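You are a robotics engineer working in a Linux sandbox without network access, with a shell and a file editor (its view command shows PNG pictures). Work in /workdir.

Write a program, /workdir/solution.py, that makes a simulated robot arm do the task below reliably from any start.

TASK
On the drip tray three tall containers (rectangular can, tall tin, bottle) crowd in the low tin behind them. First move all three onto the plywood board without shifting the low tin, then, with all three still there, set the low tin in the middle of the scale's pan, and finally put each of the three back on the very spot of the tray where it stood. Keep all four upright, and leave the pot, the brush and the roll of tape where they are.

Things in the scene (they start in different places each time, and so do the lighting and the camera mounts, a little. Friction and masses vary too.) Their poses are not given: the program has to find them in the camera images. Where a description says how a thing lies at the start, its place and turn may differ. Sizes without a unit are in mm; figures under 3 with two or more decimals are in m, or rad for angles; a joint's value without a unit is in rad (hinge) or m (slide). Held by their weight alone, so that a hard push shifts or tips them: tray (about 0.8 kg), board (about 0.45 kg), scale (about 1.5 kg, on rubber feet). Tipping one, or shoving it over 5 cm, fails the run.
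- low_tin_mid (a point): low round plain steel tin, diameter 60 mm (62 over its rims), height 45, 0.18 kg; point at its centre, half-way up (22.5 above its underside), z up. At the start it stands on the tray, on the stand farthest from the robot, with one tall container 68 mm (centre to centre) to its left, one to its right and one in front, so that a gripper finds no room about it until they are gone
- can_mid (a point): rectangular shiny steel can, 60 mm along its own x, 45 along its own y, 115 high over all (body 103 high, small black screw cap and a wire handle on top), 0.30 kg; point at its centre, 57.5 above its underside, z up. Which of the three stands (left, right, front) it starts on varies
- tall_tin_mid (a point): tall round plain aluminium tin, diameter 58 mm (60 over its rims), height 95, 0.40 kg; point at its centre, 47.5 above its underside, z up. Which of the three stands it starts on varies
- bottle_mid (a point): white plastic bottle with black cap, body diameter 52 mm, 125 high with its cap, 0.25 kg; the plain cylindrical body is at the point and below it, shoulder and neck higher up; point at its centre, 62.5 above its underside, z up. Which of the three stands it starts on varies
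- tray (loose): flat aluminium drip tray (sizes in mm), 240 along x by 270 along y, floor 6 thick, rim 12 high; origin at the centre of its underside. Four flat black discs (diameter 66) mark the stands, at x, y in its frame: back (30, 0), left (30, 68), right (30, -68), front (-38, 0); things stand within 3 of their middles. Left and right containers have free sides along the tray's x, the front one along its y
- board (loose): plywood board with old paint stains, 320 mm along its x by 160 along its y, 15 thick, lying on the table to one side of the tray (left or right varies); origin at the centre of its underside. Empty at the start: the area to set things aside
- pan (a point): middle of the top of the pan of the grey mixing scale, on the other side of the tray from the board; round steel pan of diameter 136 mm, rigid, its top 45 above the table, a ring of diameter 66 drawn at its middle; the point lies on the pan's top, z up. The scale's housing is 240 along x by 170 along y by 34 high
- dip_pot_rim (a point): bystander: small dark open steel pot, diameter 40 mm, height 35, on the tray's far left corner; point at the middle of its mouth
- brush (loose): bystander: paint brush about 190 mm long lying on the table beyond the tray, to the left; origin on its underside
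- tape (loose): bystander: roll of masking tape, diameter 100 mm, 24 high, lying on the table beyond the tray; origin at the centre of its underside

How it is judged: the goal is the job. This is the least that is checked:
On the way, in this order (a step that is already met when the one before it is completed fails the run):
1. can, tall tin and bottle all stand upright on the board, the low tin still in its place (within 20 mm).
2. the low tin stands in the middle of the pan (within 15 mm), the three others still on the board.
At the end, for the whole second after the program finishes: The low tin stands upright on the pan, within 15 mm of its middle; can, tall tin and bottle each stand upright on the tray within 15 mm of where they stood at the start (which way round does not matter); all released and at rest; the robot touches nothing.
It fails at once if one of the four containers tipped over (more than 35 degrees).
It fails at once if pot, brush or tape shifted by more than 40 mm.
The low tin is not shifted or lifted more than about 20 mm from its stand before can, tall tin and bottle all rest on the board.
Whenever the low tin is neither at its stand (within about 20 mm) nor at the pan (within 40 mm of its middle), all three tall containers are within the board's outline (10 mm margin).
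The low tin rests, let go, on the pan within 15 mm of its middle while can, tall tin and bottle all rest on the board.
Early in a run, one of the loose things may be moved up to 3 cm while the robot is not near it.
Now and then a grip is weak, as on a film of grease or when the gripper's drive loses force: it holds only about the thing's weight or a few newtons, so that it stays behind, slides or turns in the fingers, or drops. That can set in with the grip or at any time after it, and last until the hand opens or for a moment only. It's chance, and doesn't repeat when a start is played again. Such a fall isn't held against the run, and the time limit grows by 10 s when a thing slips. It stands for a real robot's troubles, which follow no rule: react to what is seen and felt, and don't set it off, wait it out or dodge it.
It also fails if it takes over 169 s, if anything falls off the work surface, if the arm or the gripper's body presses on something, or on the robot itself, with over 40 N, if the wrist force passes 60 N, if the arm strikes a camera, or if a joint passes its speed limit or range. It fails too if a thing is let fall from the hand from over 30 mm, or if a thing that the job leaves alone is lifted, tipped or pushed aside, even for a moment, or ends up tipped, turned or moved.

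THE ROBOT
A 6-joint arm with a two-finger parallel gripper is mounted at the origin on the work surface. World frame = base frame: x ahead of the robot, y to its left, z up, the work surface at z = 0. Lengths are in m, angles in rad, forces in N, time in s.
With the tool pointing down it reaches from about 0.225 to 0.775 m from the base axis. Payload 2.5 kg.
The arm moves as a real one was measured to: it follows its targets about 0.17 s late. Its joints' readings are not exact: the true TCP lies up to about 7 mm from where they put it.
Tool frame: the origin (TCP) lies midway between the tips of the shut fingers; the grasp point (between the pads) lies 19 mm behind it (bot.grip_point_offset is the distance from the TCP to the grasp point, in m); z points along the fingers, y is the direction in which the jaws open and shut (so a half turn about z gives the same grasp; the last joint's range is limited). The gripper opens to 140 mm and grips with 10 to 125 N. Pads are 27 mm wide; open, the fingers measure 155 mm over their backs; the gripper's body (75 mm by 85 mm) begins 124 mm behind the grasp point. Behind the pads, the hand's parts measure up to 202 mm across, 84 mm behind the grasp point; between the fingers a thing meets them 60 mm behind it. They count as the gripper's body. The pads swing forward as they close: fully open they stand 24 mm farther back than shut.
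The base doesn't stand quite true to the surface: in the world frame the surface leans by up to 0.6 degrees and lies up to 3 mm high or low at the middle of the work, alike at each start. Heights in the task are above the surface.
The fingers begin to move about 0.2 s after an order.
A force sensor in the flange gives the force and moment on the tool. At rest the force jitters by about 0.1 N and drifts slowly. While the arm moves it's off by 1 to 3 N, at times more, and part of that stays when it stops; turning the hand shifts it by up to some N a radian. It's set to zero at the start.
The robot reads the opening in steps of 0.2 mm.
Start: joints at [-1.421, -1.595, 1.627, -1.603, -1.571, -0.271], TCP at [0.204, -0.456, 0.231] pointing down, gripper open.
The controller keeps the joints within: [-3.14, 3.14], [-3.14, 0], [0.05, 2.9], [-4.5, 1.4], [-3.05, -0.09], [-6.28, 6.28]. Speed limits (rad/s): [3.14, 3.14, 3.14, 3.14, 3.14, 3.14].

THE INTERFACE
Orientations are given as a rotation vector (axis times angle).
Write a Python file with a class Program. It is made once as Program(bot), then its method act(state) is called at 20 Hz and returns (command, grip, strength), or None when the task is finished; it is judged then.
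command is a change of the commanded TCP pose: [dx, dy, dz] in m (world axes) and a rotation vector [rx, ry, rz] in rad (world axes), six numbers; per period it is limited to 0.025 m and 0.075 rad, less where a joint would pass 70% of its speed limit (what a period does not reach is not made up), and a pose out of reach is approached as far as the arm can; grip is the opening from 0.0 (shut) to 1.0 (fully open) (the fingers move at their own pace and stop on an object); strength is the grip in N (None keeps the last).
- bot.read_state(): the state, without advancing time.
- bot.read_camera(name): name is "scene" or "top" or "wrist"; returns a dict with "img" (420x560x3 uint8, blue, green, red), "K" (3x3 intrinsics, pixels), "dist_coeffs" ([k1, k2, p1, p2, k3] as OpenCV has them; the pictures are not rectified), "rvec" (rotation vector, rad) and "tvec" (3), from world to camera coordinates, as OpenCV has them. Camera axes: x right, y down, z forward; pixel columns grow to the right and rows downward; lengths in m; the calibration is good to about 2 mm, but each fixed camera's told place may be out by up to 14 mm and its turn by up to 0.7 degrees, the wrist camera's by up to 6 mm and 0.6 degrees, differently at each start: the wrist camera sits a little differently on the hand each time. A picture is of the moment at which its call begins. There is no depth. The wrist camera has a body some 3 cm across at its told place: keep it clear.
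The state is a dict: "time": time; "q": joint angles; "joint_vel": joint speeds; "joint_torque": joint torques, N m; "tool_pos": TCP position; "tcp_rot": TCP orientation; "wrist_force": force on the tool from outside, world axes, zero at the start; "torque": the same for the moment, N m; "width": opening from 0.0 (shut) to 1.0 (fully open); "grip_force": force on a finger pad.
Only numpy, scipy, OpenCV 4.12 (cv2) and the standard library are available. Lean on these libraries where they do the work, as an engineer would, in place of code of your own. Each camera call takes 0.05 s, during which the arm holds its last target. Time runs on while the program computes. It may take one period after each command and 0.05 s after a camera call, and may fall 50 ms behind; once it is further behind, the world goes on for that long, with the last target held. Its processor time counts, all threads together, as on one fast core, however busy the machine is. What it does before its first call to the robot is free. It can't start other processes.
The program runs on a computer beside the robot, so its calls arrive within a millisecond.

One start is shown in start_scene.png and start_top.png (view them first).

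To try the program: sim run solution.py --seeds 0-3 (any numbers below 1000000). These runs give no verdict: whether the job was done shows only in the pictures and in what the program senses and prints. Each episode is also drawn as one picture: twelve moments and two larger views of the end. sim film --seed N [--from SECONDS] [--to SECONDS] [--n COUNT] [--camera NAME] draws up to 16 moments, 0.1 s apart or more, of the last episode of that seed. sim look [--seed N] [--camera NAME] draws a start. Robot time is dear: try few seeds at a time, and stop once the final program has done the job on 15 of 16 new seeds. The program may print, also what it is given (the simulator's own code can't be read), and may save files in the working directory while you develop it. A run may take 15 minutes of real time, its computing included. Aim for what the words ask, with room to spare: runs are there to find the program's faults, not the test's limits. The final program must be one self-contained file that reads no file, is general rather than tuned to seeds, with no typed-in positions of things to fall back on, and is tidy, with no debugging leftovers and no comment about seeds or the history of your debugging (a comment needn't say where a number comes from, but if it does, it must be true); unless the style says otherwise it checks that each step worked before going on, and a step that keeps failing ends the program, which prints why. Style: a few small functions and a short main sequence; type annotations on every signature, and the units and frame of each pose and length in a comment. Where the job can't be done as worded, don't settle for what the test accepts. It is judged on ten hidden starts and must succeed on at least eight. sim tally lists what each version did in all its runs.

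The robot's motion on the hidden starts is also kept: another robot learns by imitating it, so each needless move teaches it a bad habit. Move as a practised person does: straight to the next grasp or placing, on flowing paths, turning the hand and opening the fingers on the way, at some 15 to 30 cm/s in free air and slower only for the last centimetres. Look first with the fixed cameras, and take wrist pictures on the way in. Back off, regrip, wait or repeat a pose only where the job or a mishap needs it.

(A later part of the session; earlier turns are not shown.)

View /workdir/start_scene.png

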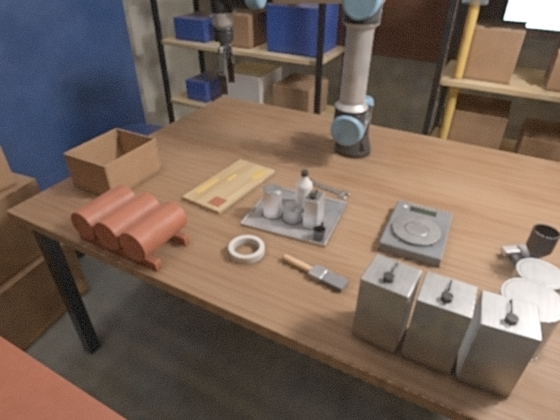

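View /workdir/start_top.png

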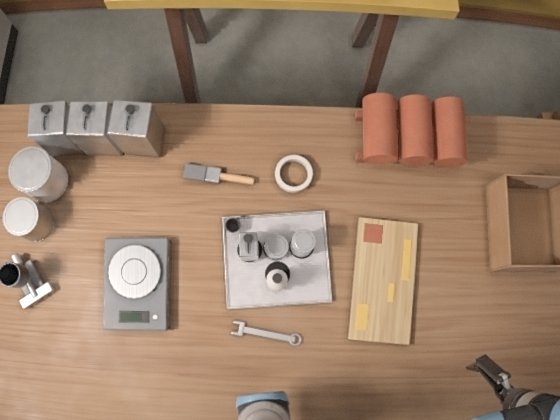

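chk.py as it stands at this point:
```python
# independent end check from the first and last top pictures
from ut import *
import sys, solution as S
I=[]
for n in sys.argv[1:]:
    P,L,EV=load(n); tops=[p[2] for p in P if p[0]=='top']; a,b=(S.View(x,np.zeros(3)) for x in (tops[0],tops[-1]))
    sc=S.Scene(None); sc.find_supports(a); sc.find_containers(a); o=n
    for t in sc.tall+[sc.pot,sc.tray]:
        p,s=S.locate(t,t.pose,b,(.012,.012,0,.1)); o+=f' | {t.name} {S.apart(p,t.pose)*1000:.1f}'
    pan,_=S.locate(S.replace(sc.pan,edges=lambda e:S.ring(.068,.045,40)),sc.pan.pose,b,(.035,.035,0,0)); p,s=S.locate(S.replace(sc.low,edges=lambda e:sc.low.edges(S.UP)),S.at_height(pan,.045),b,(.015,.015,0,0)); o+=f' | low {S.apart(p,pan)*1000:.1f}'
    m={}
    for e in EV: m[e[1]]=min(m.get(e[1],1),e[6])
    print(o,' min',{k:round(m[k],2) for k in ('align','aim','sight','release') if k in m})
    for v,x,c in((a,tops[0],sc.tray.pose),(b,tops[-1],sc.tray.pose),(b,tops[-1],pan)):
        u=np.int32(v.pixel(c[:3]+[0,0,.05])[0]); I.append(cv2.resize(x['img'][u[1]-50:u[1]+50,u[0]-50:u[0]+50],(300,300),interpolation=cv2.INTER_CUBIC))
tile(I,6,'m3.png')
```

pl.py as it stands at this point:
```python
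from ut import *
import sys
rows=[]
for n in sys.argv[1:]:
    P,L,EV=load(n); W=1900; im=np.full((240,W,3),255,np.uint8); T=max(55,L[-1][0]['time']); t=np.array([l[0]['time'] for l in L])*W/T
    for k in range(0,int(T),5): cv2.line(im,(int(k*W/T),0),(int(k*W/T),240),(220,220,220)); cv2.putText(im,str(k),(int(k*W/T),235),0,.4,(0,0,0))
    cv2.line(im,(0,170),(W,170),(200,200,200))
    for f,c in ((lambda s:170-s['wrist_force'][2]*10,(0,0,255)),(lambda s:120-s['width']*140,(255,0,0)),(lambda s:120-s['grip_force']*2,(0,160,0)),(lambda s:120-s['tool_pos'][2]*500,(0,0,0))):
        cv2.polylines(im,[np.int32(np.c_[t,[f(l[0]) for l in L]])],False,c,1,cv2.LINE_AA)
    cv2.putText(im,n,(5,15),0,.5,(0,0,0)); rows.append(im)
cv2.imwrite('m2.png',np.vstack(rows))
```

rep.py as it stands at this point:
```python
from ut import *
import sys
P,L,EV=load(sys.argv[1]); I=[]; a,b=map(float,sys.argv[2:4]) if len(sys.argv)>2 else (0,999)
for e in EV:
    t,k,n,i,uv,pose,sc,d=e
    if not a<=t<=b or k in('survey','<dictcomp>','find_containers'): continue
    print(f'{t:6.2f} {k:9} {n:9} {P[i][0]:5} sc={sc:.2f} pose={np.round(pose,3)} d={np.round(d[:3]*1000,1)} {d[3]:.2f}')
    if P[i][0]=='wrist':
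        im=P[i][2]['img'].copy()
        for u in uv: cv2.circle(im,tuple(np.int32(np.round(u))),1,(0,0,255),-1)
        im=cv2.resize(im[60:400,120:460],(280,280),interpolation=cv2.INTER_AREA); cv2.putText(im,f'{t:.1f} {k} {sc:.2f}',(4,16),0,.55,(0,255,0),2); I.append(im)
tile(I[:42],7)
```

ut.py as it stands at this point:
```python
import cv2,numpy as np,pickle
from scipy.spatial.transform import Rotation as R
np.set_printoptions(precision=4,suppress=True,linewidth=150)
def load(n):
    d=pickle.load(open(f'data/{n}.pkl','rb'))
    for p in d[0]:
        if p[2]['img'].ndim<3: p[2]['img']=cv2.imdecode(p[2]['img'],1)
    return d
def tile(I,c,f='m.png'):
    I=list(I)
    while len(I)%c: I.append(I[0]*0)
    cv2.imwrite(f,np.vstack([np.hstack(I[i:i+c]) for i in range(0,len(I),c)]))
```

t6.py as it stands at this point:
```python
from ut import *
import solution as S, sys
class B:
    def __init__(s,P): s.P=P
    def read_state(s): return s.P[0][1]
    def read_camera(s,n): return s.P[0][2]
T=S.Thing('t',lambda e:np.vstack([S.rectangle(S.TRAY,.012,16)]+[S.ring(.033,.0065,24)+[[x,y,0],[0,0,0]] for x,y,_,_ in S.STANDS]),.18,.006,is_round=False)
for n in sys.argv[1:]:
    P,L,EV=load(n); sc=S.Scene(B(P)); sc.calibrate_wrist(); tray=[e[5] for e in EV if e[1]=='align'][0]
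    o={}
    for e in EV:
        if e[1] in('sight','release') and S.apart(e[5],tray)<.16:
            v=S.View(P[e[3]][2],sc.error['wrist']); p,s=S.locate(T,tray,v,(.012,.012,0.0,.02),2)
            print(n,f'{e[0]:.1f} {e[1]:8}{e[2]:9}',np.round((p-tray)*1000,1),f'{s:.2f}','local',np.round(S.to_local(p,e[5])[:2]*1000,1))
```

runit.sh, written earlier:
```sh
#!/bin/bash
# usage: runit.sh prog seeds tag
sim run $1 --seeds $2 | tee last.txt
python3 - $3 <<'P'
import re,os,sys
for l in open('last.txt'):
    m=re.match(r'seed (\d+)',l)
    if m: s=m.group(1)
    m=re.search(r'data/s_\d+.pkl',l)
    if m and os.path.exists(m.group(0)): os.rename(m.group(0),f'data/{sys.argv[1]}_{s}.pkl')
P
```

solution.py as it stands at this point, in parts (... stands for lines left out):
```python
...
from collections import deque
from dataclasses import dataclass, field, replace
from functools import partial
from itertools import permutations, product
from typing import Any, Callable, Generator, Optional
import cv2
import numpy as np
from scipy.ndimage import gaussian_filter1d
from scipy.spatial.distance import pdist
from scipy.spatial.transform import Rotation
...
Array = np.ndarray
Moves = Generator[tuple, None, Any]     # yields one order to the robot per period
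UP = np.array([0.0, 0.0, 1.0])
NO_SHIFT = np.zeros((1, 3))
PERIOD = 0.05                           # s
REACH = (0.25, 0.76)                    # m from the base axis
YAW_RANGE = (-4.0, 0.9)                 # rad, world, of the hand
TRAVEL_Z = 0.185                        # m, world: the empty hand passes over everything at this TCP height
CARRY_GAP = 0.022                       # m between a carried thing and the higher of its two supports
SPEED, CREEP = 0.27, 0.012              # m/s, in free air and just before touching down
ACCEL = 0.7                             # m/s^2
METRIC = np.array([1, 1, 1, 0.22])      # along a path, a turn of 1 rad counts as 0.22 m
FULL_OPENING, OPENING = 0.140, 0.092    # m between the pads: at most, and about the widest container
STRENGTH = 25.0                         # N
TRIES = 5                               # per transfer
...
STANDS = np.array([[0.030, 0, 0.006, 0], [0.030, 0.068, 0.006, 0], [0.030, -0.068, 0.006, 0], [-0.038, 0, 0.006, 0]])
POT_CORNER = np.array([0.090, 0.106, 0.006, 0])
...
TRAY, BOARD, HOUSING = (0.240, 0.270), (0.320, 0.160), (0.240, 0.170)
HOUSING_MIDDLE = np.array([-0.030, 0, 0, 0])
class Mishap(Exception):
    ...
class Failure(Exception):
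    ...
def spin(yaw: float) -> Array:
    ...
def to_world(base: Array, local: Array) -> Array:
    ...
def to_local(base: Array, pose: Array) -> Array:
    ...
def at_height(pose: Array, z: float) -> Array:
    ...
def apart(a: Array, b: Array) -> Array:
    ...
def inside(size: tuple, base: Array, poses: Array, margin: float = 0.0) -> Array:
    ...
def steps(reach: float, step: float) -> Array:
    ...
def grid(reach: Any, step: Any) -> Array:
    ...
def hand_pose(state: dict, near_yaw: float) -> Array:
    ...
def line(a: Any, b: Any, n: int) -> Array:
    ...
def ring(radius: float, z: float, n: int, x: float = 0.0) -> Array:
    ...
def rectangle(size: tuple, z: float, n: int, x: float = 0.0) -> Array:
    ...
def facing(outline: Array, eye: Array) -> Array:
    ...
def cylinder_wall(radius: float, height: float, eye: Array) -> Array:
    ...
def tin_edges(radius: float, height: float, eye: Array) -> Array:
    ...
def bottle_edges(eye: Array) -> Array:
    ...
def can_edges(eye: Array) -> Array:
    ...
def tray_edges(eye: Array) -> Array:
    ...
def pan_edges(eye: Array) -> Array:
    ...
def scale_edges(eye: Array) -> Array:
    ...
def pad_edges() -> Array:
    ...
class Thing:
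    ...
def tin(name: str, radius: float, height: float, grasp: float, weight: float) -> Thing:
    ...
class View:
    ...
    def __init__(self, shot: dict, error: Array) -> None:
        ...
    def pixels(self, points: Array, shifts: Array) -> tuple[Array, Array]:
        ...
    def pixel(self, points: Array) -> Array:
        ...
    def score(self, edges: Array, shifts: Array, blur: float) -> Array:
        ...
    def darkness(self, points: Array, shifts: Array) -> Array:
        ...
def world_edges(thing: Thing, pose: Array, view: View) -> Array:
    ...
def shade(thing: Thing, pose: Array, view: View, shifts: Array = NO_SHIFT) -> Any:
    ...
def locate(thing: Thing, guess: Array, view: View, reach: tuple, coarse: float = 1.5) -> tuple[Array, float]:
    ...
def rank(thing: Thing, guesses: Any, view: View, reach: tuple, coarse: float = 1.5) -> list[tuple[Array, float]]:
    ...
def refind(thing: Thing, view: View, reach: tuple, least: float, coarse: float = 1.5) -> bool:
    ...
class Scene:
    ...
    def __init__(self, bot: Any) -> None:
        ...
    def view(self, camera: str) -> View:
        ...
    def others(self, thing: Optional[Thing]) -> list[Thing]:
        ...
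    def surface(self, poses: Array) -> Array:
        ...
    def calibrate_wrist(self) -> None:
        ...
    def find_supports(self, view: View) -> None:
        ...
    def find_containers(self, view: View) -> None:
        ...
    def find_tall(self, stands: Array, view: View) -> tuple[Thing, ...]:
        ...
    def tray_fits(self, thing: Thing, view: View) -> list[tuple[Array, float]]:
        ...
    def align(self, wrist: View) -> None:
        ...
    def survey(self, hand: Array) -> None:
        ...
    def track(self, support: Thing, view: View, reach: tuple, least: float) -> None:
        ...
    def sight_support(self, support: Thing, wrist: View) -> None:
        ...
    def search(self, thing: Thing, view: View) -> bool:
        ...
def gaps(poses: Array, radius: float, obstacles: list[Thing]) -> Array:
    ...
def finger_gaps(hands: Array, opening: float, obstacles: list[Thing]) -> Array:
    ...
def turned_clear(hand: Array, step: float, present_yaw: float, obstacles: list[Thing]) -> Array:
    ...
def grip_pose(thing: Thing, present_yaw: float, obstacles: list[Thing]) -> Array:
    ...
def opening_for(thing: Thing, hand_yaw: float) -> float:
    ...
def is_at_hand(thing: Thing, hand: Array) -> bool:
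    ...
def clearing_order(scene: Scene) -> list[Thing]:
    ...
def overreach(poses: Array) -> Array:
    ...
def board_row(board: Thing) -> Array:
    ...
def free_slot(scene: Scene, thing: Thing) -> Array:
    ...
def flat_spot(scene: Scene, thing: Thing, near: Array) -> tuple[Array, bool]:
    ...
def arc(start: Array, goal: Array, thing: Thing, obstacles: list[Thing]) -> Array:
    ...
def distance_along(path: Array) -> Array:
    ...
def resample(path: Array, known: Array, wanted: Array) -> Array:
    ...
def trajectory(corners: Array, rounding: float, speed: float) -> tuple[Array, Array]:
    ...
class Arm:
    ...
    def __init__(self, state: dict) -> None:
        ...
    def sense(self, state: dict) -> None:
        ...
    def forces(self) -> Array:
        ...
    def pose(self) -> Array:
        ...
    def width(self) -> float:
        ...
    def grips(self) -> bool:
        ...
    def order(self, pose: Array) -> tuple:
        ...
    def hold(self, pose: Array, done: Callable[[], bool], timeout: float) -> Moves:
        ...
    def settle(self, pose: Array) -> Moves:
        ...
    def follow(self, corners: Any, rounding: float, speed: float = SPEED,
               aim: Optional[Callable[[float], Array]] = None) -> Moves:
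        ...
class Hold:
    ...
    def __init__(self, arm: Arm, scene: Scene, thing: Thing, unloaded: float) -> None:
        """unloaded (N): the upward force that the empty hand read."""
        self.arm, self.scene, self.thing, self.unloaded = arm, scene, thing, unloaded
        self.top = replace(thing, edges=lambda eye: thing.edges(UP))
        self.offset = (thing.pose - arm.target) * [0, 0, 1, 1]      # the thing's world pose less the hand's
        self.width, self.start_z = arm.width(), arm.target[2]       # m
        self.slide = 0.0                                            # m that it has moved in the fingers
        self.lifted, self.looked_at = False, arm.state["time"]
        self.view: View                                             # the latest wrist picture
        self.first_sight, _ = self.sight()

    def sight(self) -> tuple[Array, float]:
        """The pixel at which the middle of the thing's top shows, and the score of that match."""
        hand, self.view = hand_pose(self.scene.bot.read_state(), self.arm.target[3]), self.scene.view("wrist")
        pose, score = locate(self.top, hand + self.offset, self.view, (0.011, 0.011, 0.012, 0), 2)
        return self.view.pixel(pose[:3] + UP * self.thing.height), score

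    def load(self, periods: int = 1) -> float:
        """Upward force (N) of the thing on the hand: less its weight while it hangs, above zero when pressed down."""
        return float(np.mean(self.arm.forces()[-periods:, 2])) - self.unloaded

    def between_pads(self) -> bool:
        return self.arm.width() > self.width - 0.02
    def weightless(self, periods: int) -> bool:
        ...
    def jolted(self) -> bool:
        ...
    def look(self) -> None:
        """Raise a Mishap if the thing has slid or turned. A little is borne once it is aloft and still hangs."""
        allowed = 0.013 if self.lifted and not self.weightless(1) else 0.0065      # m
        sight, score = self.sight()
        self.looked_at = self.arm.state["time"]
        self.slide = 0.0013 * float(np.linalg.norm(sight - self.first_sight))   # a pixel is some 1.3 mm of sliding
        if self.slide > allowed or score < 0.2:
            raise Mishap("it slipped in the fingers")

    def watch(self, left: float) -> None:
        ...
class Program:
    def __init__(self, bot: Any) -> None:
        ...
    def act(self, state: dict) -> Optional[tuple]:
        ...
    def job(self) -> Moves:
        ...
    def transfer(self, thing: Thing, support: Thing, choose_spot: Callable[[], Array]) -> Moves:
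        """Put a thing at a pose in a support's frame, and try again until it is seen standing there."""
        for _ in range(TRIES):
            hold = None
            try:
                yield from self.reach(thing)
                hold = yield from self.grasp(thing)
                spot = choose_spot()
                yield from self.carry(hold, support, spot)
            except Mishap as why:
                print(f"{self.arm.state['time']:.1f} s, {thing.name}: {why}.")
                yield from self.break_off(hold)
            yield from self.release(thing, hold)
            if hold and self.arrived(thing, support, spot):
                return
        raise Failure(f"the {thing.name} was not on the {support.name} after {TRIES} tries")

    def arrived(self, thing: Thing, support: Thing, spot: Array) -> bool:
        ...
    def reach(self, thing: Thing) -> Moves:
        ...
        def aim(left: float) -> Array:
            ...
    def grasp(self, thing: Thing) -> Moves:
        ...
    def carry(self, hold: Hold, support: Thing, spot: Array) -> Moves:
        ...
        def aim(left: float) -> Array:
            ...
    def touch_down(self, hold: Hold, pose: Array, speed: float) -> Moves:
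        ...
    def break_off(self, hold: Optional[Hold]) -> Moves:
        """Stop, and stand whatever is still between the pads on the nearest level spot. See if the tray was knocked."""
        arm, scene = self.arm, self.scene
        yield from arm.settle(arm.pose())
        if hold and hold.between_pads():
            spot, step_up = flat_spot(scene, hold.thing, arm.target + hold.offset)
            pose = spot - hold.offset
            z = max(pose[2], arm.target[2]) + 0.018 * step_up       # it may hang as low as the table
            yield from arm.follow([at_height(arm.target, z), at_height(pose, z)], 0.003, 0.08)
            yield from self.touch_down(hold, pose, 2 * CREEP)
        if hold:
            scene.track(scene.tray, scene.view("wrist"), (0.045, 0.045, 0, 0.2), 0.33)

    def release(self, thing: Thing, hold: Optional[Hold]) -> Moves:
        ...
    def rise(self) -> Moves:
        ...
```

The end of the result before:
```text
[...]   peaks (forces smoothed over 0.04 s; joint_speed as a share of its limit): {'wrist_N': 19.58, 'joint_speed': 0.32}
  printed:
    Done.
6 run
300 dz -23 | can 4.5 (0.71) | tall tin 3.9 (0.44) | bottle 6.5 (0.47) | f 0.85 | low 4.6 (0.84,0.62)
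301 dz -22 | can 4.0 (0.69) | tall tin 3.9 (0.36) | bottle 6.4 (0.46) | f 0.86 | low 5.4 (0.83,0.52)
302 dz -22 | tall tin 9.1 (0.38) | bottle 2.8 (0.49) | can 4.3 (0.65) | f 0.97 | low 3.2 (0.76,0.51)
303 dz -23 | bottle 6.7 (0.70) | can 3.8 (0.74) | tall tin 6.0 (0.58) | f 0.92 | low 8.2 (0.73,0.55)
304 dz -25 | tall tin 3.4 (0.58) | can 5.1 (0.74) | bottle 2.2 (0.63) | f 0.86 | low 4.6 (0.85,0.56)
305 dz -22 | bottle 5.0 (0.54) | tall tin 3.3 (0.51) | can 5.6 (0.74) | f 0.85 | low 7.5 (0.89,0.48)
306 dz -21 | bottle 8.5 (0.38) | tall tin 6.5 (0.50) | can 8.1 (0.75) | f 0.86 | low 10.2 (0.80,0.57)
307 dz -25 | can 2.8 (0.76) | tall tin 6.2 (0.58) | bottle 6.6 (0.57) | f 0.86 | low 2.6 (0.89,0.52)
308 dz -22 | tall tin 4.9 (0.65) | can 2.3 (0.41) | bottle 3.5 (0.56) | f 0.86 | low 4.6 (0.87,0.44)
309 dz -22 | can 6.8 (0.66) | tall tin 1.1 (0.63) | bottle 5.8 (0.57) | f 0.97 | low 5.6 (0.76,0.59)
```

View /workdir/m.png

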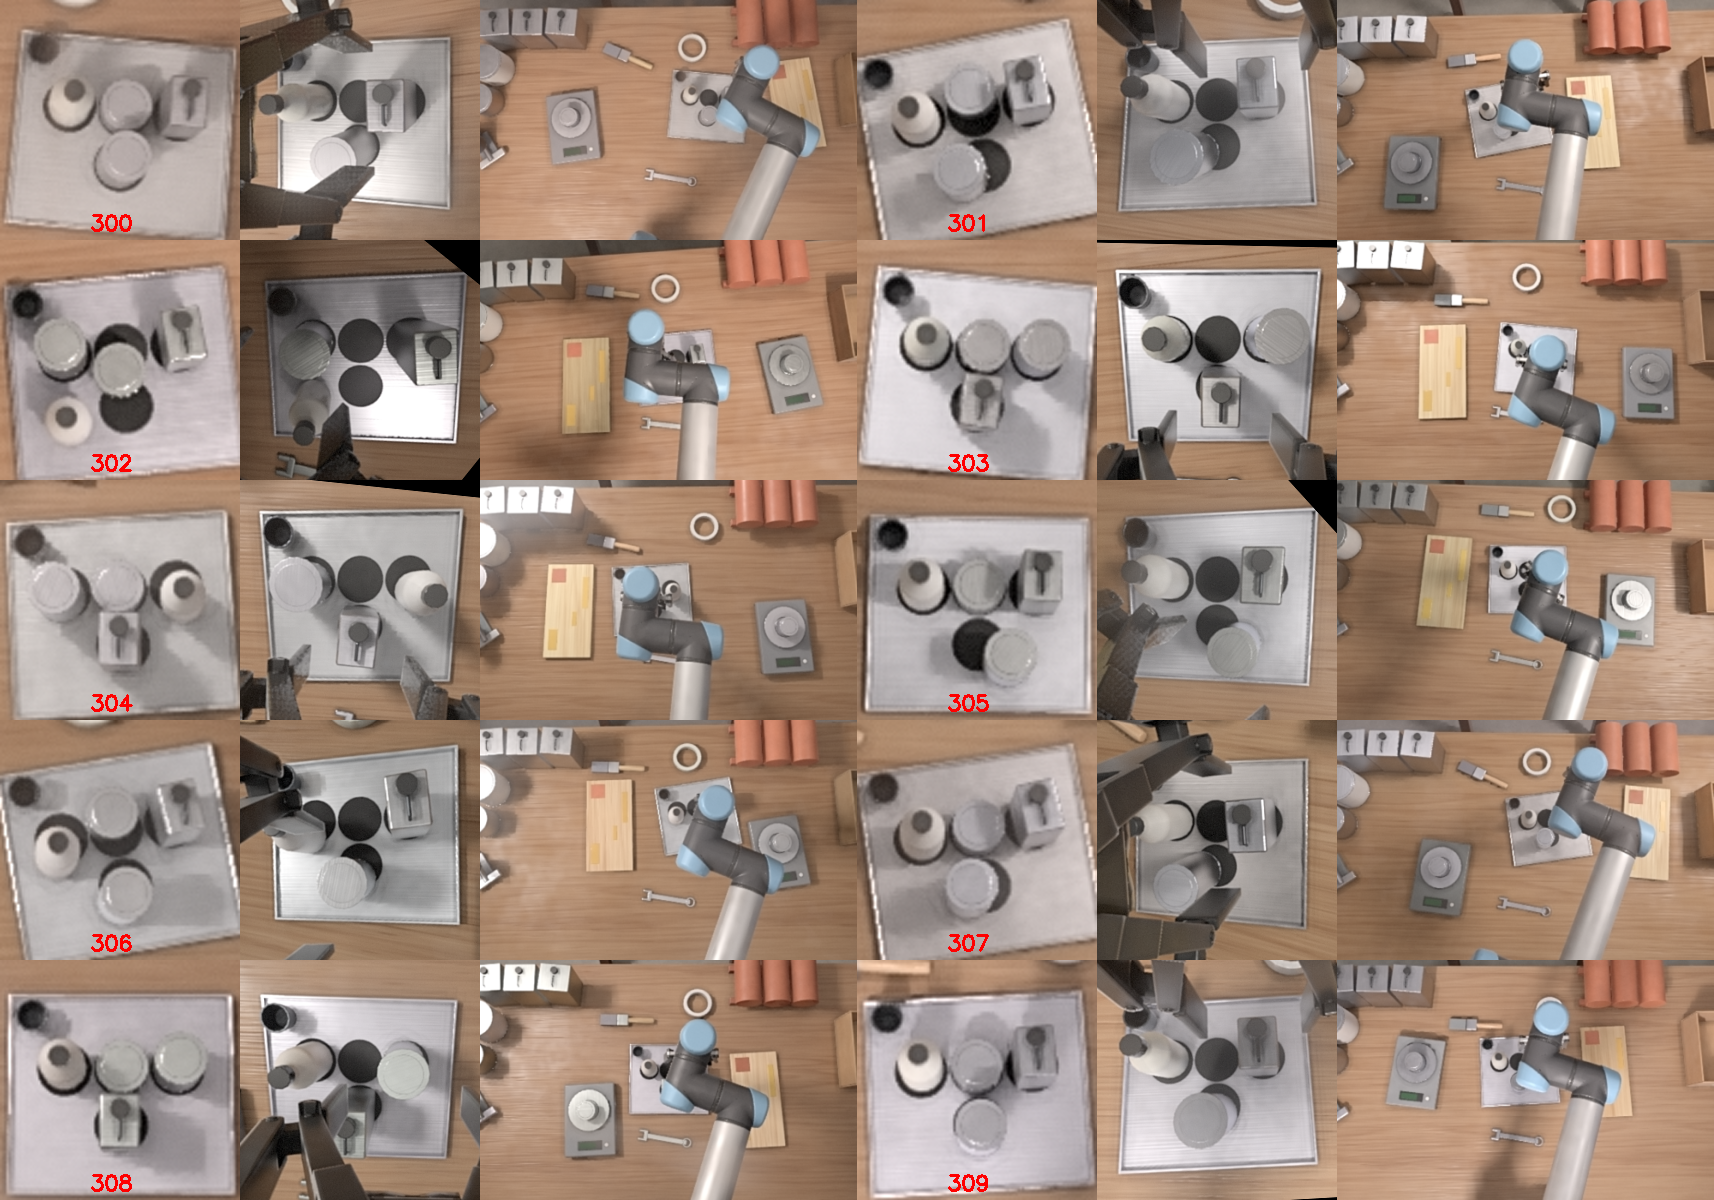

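```bash
cd /workdir; export OMP_NUM_THREADS=1 OPENBLAS_NUM_THREADS=1; cat solution.py devtail.py > dev.py; ./runit.sh dev.py 305,306 c | grep -v drawn; python3 chk.py c_305 c_306; python3 pl.py c_305 c_306; python3 rep.py c_305 21.5 37 | grep -v track
```

View /workdir/m.png

View /workdir/m2.png

```text
seed 305: ran (42.06 s, 1.81 s of it while the program computed)
  peaks (forces smoothed over 0.04 s; joint_speed as a share of its limit): {'wrist_N': 41.17, 'joint_speed': 0.2}
  printed:
    23.8 s, low tin: it slipped in the fingers.
    26.6 s, low tin: it slipped in the fingers.
    29.4 s, low tin: it slipped in the fingers.
    32.1 s, low tin: it slipped in the fingers.
    35.7 s, low tin: it slipped in the fingers.
    Stopped: the low tin was not on the pan after 5 tries.
    data/s_489434748.pkl
seed 306: ran (51.61 s, 1.11 s of it while the program computed)
  peaks (forces smoothed over 0.04 s; joint_speed as a share of its limit): {'wrist_N': 13.37, 'joint_speed': 0.26}
  printed:
    Done.
    data/s_489904001.pkl
2 run
c_305 | bottle 5.9 | tall tin 18.6 | can 7.8 | pot 0.6 | tray 1.3 | low 13.7  min {'align': 0.65, 'aim': 0.53, 'sight': 0.41, 'release': 0.55}
c_306 | bottle 0.8 | tall tin 6.5 | can 1.4 | pot 0.0 | tray 0.7 | low 2.8  min {'align': 0.58, 'aim': 0.49, 'sight': 0.44, 'release': 0.5}
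 22.05 aim       low tin   wrist sc=0.59 pose=[ 0.639 -0.011  0.005  0.014] d=[ 1.9  1.2 -1.3] 0.00
 22.60 aim       low tin   wrist sc=0.58 pose=[ 0.638 -0.011  0.005  0.014] d=[-0.2  0.2 -1.4] 0.00
 23.35 sight     low tin   wrist sc=0.42 pose=[ 0.646 -0.015 -0.006  0.014] d=[  7.2  -3.8 -12. ] 0.00
 23.35 sight_support tray      wrist sc=0.44 pose=[ 0.611 -0.012  0.     0.019] d=[-2.2  0.4  0. ] -0.01
 23.75 sight     low tin   wrist sc=0.42 pose=[ 0.647 -0.018  0.009  0.014] d=[  9.  -7. -12.] 0.00
 25.68 release   low tin   wrist sc=0.58 pose=[ 0.638 -0.011  0.006  0.014] d=[ 0.  -0.2  0. ] 0.00
 26.18 sight     low tin   wrist sc=0.42 pose=[ 0.646 -0.015 -0.006  0.014] d=[  7.3  -4.3 -12. ] 0.00
 26.57 sight     low tin   wrist sc=0.41 pose=[ 0.647 -0.018  0.009  0.014] d=[  9.3  -7.2 -12. ] 0.00
 28.43 release   low tin   wrist sc=0.57 pose=[ 0.637 -0.011  0.007  0.014] d=[-0.5 -0.3  0.5] 0.00
 28.98 sight     low tin   wrist sc=0.42 pose=[ 0.645 -0.015 -0.005  0.014] d=[  7.8  -3.8 -12. ] 0.00
 29.38 sight     low tin   wrist sc=0.44 pose=[ 0.646 -0.018  0.01   0.014] d=[  9.3  -7.2 -12. ] 0.00
 31.18 release   low tin   wrist sc=0.55 pose=[ 0.637 -0.012  0.007  0.014] d=[ 0.  -0.5  0.5] 0.00
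 31.73 sight     low tin   wrist sc=0.41 pose=[ 0.645 -0.016 -0.005  0.014] d=[  8.  -4. -12.] 0.00
 32.13 sight     low tin   wrist sc=0.44 pose=[ 0.646 -0.019  0.009  0.014] d=[  9.5  -7.  -12. ] 0.00
 33.89 release   low tin   wrist sc=0.58 pose=[ 0.637 -0.012  0.006  0.014] d=[ 0.2 -0.7  0. ] 0.00
 34.44 sight     low tin   wrist sc=0.42 pose=[ 0.645 -0.016 -0.006  0.014] d=[  8.   -3.8 -12. ] 0.00
 34.84 sight     low tin   wrist sc=0.43 pose=[ 0.646 -0.018  0.012  0.014] d=[ 9.7 -6.  -9. ] 0.00
 35.69 sight     low tin   wrist sc=0.45 pose=[ 0.609 -0.112  0.07   0.009] d=[-0.7  0.  -1.6] 0.00
```

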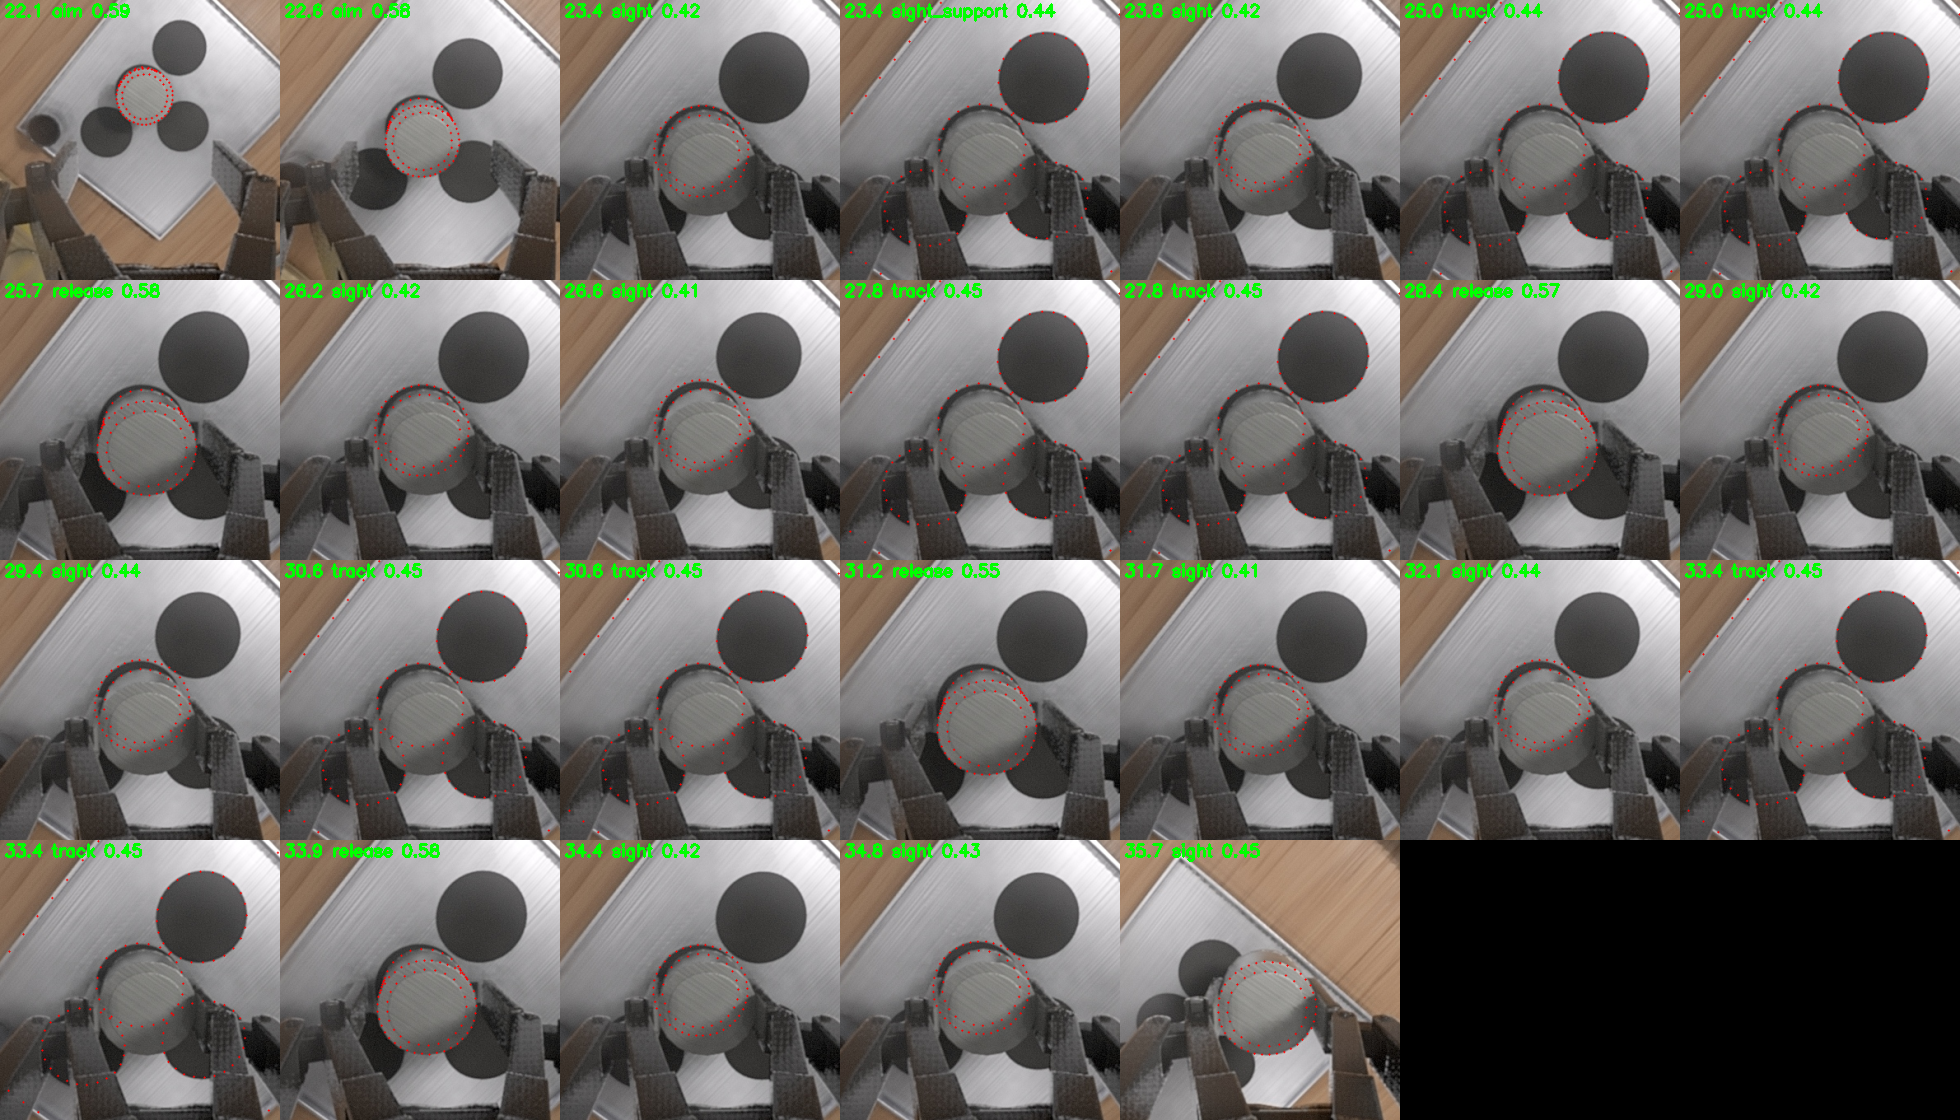

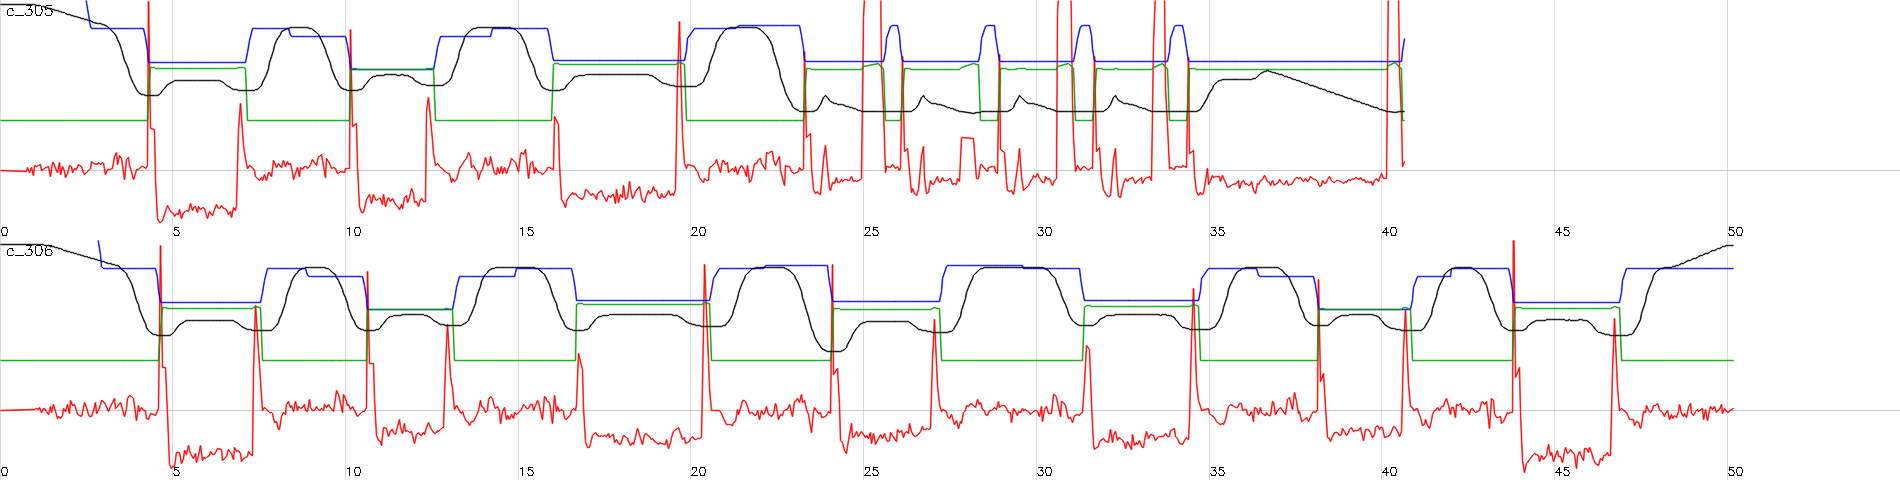

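```bash
cd /workdir; export OMP_NUM_THREADS=1 OPENBLAS_NUM_THREADS=1; python3 - <<'E'
s=open('solution.py').read()
def rp(a,b):
    global s
    assert s.count(a)==1,(s.count(a),a); s=s.replace(a,b)
a=s.index("        self.view: View "); b=s.index("    def load(self")
s=s[:a]+'''        hand, self.view = self.picture()                            # the latest wrist picture
        seen = locate(self.top, hand + self.offset, self.view, (0.004, 0.004, 0.008, 0))[0]
        self.seen_at = to_local(hand, seen)                         # the thing's pose in the hand's frame

    def picture(self) -> tuple[Array, View]:
        """The hand's world pose, and the wrist picture of that moment."""
        return hand_pose(self.scene.bot.read_state(), self.arm.target[3]), self.scene.view("wrist")

    def slide_seen(self) -> float:
        """How far (m) a new picture shows the thing to have moved in the fingers; infinite if it is gone."""
        hand, self.view = self.picture()
        expected = to_world(hand, self.seen_at)
        unmoved = locate(self.top, expected, self.view, (0.001, 0.001, 0.002, 0), 1)[1]
        pose, score = locate(self.top, expected, self.view, (0.011, 0.011, 0.012, 0), 2)
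        if unmoved > max(0.7 * score, 0.2):
            return 0.0
        then, now = self.view.pixel(np.array([expected, pose])[:, :3] + UP * self.thing.height)
        return 0.0013 * float(np.linalg.norm(now - then)) if score > 0.3 else np.inf     # some 1.3 mm to a pixel

'''+s[b:]
a=s.index("        sight, score = self.sight()"); b=s.index('            raise Mishap("it slipped')
s=s[:a]+'''        self.slide, self.looked_at = self.slide_seen(), self.arm.state["time"]
        if self.slide > allowed:
'''+s[b:]
rp('''        if hold:
            scene.track(scene.tray, scene.view("wrist"), (0.045, 0.045, 0, 0.2), 0.33)
''','')
rp(" See if the tray was knocked.","")
rp('''                yield from self.break_off(hold)
            yield from self.release(thing, hold)
''','''                yield from self.break_off(hold)
                yield from self.release(thing, hold)
                if hold:        # a slipping thing may have knocked the tray
                    self.scene.track(self.scene.tray, self.scene.view("wrist"), (0.045, 0.045, 0, 0.2), 0.33)
            else:
                yield from self.release(thing, hold)
''')
open('solution.py','w').write(s)
E
cat > t10.py <<'E'
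# replays the in-hand check on logged pictures
from ut import *
import solution as S, sys
class B:
    def __init__(s,P): s.P=P; s.i=0
    def read_state(s): return s.P[s.i][1]
    def read_camera(s,n): return s.P[s.i][2]
for n in sys.argv[1:]:
    P,L,EV=load(n); b=B(P); sc=S.Scene(b); sc.calibrate_wrist(); T={t.name:t for t in sc.others(None)}; o=n; prev=None; h=None
    for e in EV:
        if e[1] in('aim','release','update') and e[2] in T and P[e[3]][0]=='wrist': h=None
        if e[1] not in('sight','hand'): continue
        b.i=e[3]; st=P[b.i][1]; t=T[e[2]]
        if h is None:
            arm=S.Arm(st); t.pose=np.r_[st['tool_pos']+[0,0,.0188-t.grasp],e[5][3]]; h=S.Hold(arm,sc,t,0); o+=f' |{t.name[:3]}@{e[0]:.0f}'
        else: o+=f' {h.slide_seen()*1000:.0f}'
    print(o)
E
python3 t10.py a_{0,1,2,3,4} b_{5,6,7,8} c_305 c_306 i_101 i_102; python3 t6.py c_306 | awk '{k=$4} !(k in s)||/release/{print; s[k]=1}'
```

```text
a_0 |tal@4 0 0 |can@10 0 0 |bot@17 0 0 |low@24 0 0 |bot@31 0 0 |can@38 0 0 |tal@44 0 0
a_1 |bot@5 0 0 |tal@10 0 0 |can@16 0 0 |low@23 0 0 |can@30 0 0 |tal@37 0 0 |bot@42 0 0
a_2 |bot@4 0 0 |tal@10 0 0 |can@16 0 0 |low@23 0 0 |can@30 0 0 |tal@36 0 0 |bot@42 0 0
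a_3 |can@4 0 0 |tal@10 0 0 |bot@16 0 0 |low@23 0 0 |bot@30 0 0 |tal@37 0 0 |can@43 0 0
a_4 |bot@4 0 0 |tal@10 0 0 |can@17 0 0 |low@24 0 0 |can@31 0 0 |tal@38 0 0 |bot@45 0 0
b_5 |tal@5 0 0 |can@11 0 0 0 |bot@17 0 0 0 |low@24 0 0 0 |bot@32 0 0 0 |can@38 0 0 |tal@44 0 0
b_6 |can@5 0 0 |tal@10 0 0 0 |bot@17 0 0 0 |low@24 0 0 0 |bot@32 0 0 0 |tal@39 0 0 0 |can@45 0 0
b_7 |tal@4 0 0 |bot@10 0 0 0 |can@17 0 0 0 0 |low@26 0 0 0 |can@33 0 0 0 |bot@40 0 0 0 |tal@47 0 0
b_8 |can@4 0 0 |bot@10 0 0 0 |tal@16 0 0 0 |low@25 0 0 0 |tal@33 0 0 0 |bot@40 0 0 |can@46 0 0
c_305 |tal@4 0 0 |bot@10 0 0 |can@16 0 0 0 |low@23 0 |low@26 0 |low@29 0 |low@32 0 |low@34 0 0
c_306 |tal@5 0 0 |bot@11 0 0 |can@17 0 0 0 |low@24 0 0 0 |can@31 0 0 0 |bot@38 0 0 |tal@44 0 0
i_101 |can@4 0 0 39 |can@8 0 0 |bot@13 0 0 0 |tal@19 0 0 0 0 0
i_102 |tal@4 0 0 40 |tal@8 0 0 |can@13 0 19 |can@17 0 0 |bot@23 0 0 0 0 0 |bot@31 0 0 |low@37 0 0 0 |bot@45 0 0 |bot@48 0 0 |can@54 0 0 21 |can@59 0 0 |tal@64 0 0 0
c_306 4.7 sight   tall tin  [ 2.   1.6  0.  -8.5] 0.38 local [-60.2  10. ]
c_306 10.7 sight   bottle    [  0.5   2.    0.  -25.6] 0.50 local [ 9.3 78.1]
c_306 16.8 sight   can       [  1.    3.5   0.  -33.3] 0.31 local [ 27.9 -64.2]
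c_306 24.1 sight   low tin   [  2.    4.    0.  -16.6] 0.48 local [45.7  6.1]
c_306 34.8 release can       [  0.3   3.8   0.  -27.5] 0.40 local [ 29.  -63.6]
c_306 40.9 release bottle    [  1.1   3.1   0.  -14.7] 0.56 local [ 8.7 78.8]
c_306 47.0 release tall tin  [2.2 3.3 0.  6.6] 0.52 local [-58.6  11.7]
```

```bash
cd /workdir; export OMP_NUM_THREADS=1 OPENBLAS_NUM_THREADS=1; python3 - <<'E'
s=open('t10.py').read()
s=s.replace("class B:","LL=[];_l=S.locate\ndef loc(*a):\n    r=_l(*a); LL.append(r); return r\nS.locate=loc\nclass B:")
s=s.replace("o+=f' |{t.name[:3]}@{e[0]:.0f}'","s0=LL[-1][1]")
s=s.replace("else: o+=f' {h.slide_seen()*1000:.0f}'","""else:
            r=h.slide_seen(); (p,u),(q,w)=LL[-2:]; d=np.linalg.norm(np.diff(h.view.pixel(np.array([p,q])[:,:3]+S.UP*t.height),axis=0))*1.3
            if u<.93*w or u<.75*s0 or u<.36: print(n,f'{e[0]:.2f} {t.name:9} first {s0:.2f} unmoved {u:.2f} wide {w:.2f} ratio {u/w:.2f} u/first {u/s0:.2f} d {d:.0f} -> {r*1000:.0f}')""").replace("    print(o)\n","")
open('t11.py','w').write(s)
E
python3 t11.py a_{0,1,2,3,4} b_{5,6,7,8} c_305 c_306 i_101 i_102
```

```text
a_0 32.79 bottle    first 0.55 unmoved 0.41 wide 0.41 ratio 1.00 u/first 0.74 d 1 -> 0
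a_3 24.77 low tin   first 0.53 unmoved 0.50 wide 0.56 ratio 0.90 u/first 0.95 d 1 -> 0
a_4 19.23 can       first 0.52 unmoved 0.53 wide 0.58 ratio 0.93 u/first 1.03 d 3 -> 0
b_7 41.68 bottle    first 0.61 unmoved 0.42 wide 0.42 ratio 1.00 u/first 0.70 d 1 -> 0
b_8 35.04 tall tin  first 0.58 unmoved 0.41 wide 0.42 ratio 1.00 u/first 0.72 d 0 -> 0
i_101 5.17 can       first 0.54 unmoved 0.26 wide 0.42 ratio 0.62 u/first 0.48 d 35 -> 39
i_101 21.24 tall tin  first 0.46 unmoved 0.41 wide 0.55 ratio 0.75 u/first 0.90 d 2 -> 0
i_101 21.39 tall tin  first 0.46 unmoved 0.27 wide 0.36 ratio 0.74 u/first 0.58 d 7 -> 0
i_101 21.54 tall tin  first 0.46 unmoved 0.31 wide 0.44 ratio 0.72 u/first 0.68 d 14 -> 0
i_102 5.58 tall tin  first 0.50 unmoved 0.29 wide 0.45 ratio 0.64 u/first 0.58 d 41 -> 40
i_102 14.35 can       first 0.66 unmoved 0.26 wide 0.72 ratio 0.36 u/first 0.39 d 12 -> 19
i_102 24.74 bottle    first 0.51 unmoved 0.37 wide 0.39 ratio 0.96 u/first 0.73 d 8 -> 0
i_102 38.06 low tin   first 0.57 unmoved 0.42 wide 0.42 ratio 1.00 u/first 0.74 d 0 -> 0
i_102 49.39 bottle    first 0.60 unmoved 0.42 wide 0.43 ratio 0.99 u/first 0.71 d 1 -> 0
i_102 55.69 can       first 0.70 unmoved 0.19 wide 0.67 ratio 0.28 u/first 0.27 d 14 -> 21
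```

```bash
cd /workdir; export OMP_NUM_THREADS=1 OPENBLAS_NUM_THREADS=1; python3 - <<'E'
s=open('solution.py').read()
def rp(a,b):
    global s
    assert s.count(a)==1,(s.count(a),a); s=s.replace(a,b)
a=s.index("        pose, score = locate(self.top, expected, self.view, (0.011"); b=s.index("    def load(self")
s=s[:a]+'''        pose, score = locate(self.top, expected - [0, 0, 0.012, 0], self.view, (0.011, 0.011, 0.018, 0), 2)
        if unmoved > max(0.8 * score, 0.25):
            return 0.0
        return float(np.linalg.norm((pose - expected)[:3])) if score > 0.3 else np.inf

'''+s[b:]
open('solution.py','w').write(s)
s=open('t11.py').read().replace("u<.93*w or u<.75*s0 or u<.36","u<.93*w or u<.36"); open('t11.py','w').write(s)
E
python3 t11.py a_{0,1,2,3,4} b_{5,6,7,8} c_305 c_306 i_101 i_102; python3 - <<'E'
from ut import *
R_={}
for f in ['a_0','a_1','a_2','a_3','a_4','b_5','b_6','b_7','b_8','c_306']:
    P,L,EV=load(f); F=np.array([l[0]['wrist_force'][2] for l in L]); g=np.array([l[0]['grip_force'] for l in L]); z=np.array([l[0]['tool_pos'][2] for l in L]); t=np.array([l[0]['time'] for l in L])
    for a,b in zip(np.flatnonzero(np.diff((g>10)*1)==1),np.flatnonzero(np.diff((g>10)*1)==-1)):
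        n=[e[2] for e in EV if e[1] in('sight','hand') and e[0]>=t[a]][0]; i0=a+np.argmax(z[a:b]>z[a]+.011)+1; i1=b-np.argmax(z[a:b][::-1]>z[b]+.012)
        R_.setdefault(n,[]).append(max(F[i-3:i+1].mean() for i in range(i0,i1))-np.median(F[a-6:a-1]))
for n,v in R_.items(): print(n,np.sort(v)[-4:])
E
```

```text
a_3 24.77 low tin   first 0.53 unmoved 0.50 wide 0.56 ratio 0.90 u/first 0.95 d 1 -> 0
a_4 19.23 can       first 0.52 unmoved 0.53 wide 0.58 ratio 0.93 u/first 1.03 d 3 -> 0
c_305 23.75 low tin   first 0.39 unmoved 0.40 wide 0.48 ratio 0.83 u/first 1.03 d 39 -> 0
c_305 26.57 low tin   first 0.39 unmoved 0.45 wide 0.49 ratio 0.92 u/first 1.13 d 39 -> 0
c_305 29.38 low tin   first 0.39 unmoved 0.44 wide 0.49 ratio 0.89 u/first 1.13 d 38 -> 0
c_305 32.13 low tin   first 0.38 unmoved 0.42 wide 0.49 ratio 0.87 u/first 1.12 d 38 -> 0
c_305 34.84 low tin   first 0.39 unmoved 0.44 wide 0.47 ratio 0.92 u/first 1.10 d 38 -> 0
i_101 5.17 can       first 0.54 unmoved 0.26 wide 0.60 ratio 0.44 u/first 0.48 d 31 -> 30
i_101 21.24 tall tin  first 0.46 unmoved 0.41 wide 0.55 ratio 0.75 u/first 0.90 d 2 -> 8
i_101 21.39 tall tin  first 0.46 unmoved 0.27 wide 0.35 ratio 0.76 u/first 0.58 d 2 -> 6
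i_101 21.54 tall tin  first 0.46 unmoved 0.31 wide 0.50 ratio 0.63 u/first 0.68 d 10 -> 30
i_102 5.58 tall tin  first 0.50 unmoved 0.29 wide 0.53 ratio 0.55 u/first 0.58 d 31 -> 30
i_102 14.35 can       first 0.66 unmoved 0.26 wide 0.75 ratio 0.35 u/first 0.39 d 12 -> 19
i_102 24.74 bottle    first 0.51 unmoved 0.37 wide 0.57 ratio 0.65 u/first 0.73 d 8 -> 32
i_102 24.89 bottle    first 0.51 unmoved 0.40 wide 0.55 ratio 0.73 u/first 0.78 d 6 -> 31
i_102 55.69 can       first 0.70 unmoved 0.19 wide 0.74 ratio 0.26 u/first 0.27 d 14 -> 21
tall tin [-2.4403 -2.3218 -2.1315 -2.1202]
can [-1.3719 -1.244  -1.1728 -1.0016]
bottle [-1.3631 -1.3619 -1.1397 -1.0346]
low tin [-0.8733 -0.8664 -0.6039 -0.4782]
```

```bash
cd /workdir; export OMP_NUM_THREADS=1 OPENBLAS_NUM_THREADS=1; python3 - <<'E'
s=open('solution.py').read()
def rp(a,b):
    global s
    assert s.count(a)==1,(s.count(a),a); s=s.replace(a,b)
rp("seen = locate(self.top, hand + self.offset, self.view, (0.004, 0.004, 0.008, 0))[0]","seen, self.first_score = locate(self.top, hand + self.offset, self.view, (0.004, 0.004, 0.008, 0))")
rp("        if unmoved > max(0.8 * score, 0.25):\n","        if unmoved > max(min(0.8 * score, 0.88 * self.first_score), 0.25):     # it fits about as well as ever\n")
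open('solution.py','w').write(s)
E
python3 t10.py c_305 i_101 i_102 a_0 b_8; awk 'length>120{print FNR}' solution.py
echo "[(0.05,99,1.8),(0.9,.1,1.0),(1.2,.1,1.5),(0.05,99,1.2),(0.6,99,1.0),(0.05,99,1.0),(0.9,.1,2.2)]" > plan.txt
cat solution.py devtail.py inj.py > devi.py; ./runit.sh devi.py 305 j | grep -v drawn; python3 chk.py j_305; sim run solution.py --seeds 305 | grep -v drawn
```

View /workdir/m3.png

```text
c_305 |tal@4 0 0 |bot@10 0 0 |can@16 0 0 0 |low@23 0 |low@26 0 |low@29 0 |low@32 0 |low@34 0 0
i_101 |can@4 0 0 30 |can@8 0 0 |bot@13 0 0 0 |tal@19 0 0 0 6 30
i_102 |tal@4 0 0 30 |tal@8 0 0 |can@13 0 19 |can@17 0 0 |bot@23 0 0 0 32 31 |bot@31 0 0 |low@37 0 0 0 |bot@45 0 0 |bot@48 0 0 |can@54 0 0 21 |can@59 0 0 |tal@64 0 0 0
a_0 |tal@4 0 0 |can@10 0 0 |bot@17 0 0 |low@24 0 0 |bot@31 0 0 |can@38 0 0 |tal@44 0 0
b_8 |can@4 0 0 |bot@10 0 0 0 |tal@16 0 0 0 |low@25 0 0 0 |tal@33 0 0 0 |bot@40 0 0 |can@46 0 0
seed 305: ran (69.2 s, 1.6 s of it while the program computed)
  peaks (forces smoothed over 0.04 s; joint_speed as a share of its limit): {'wrist_N': 23.98, 'joint_speed': 0.39}
  printed:
    inject 0 at 4.61
    4.9 s, tall tin: it slipped in the fingers.
    inject 1 at 13.77
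    inject 2 at 19.87
    20.3 s, can: it slipped in the fingers.
    inject 3 at 30.05
    30.4 s, low tin: it slipped in the fingers.
    inject 4 at 40.51
    40.8 s, can: it slipped in the fingers.
    inject 5 at 52.21
    inject 6 at 58.56
    58.8 s, tall tin: it slipped in the fingers.
    Done.
    data/s_374810.pkl
1 run
j_305 | bottle 2.6 | tall tin 1.4 | can 3.0 | pot 0.6 | tray 0.7 | low 4.8  min {'align': 0.64, 'aim': 0.51, 'release': 0.57}
seed 305: ran (48.43 s, 0.53 s of it while the program computed)
  peaks (forces smoothed over 0.04 s; joint_speed as a share of its limit): {'wrist_N': 14.69, 'joint_speed': 0.26}
  printed:
    Done.
1 run
```

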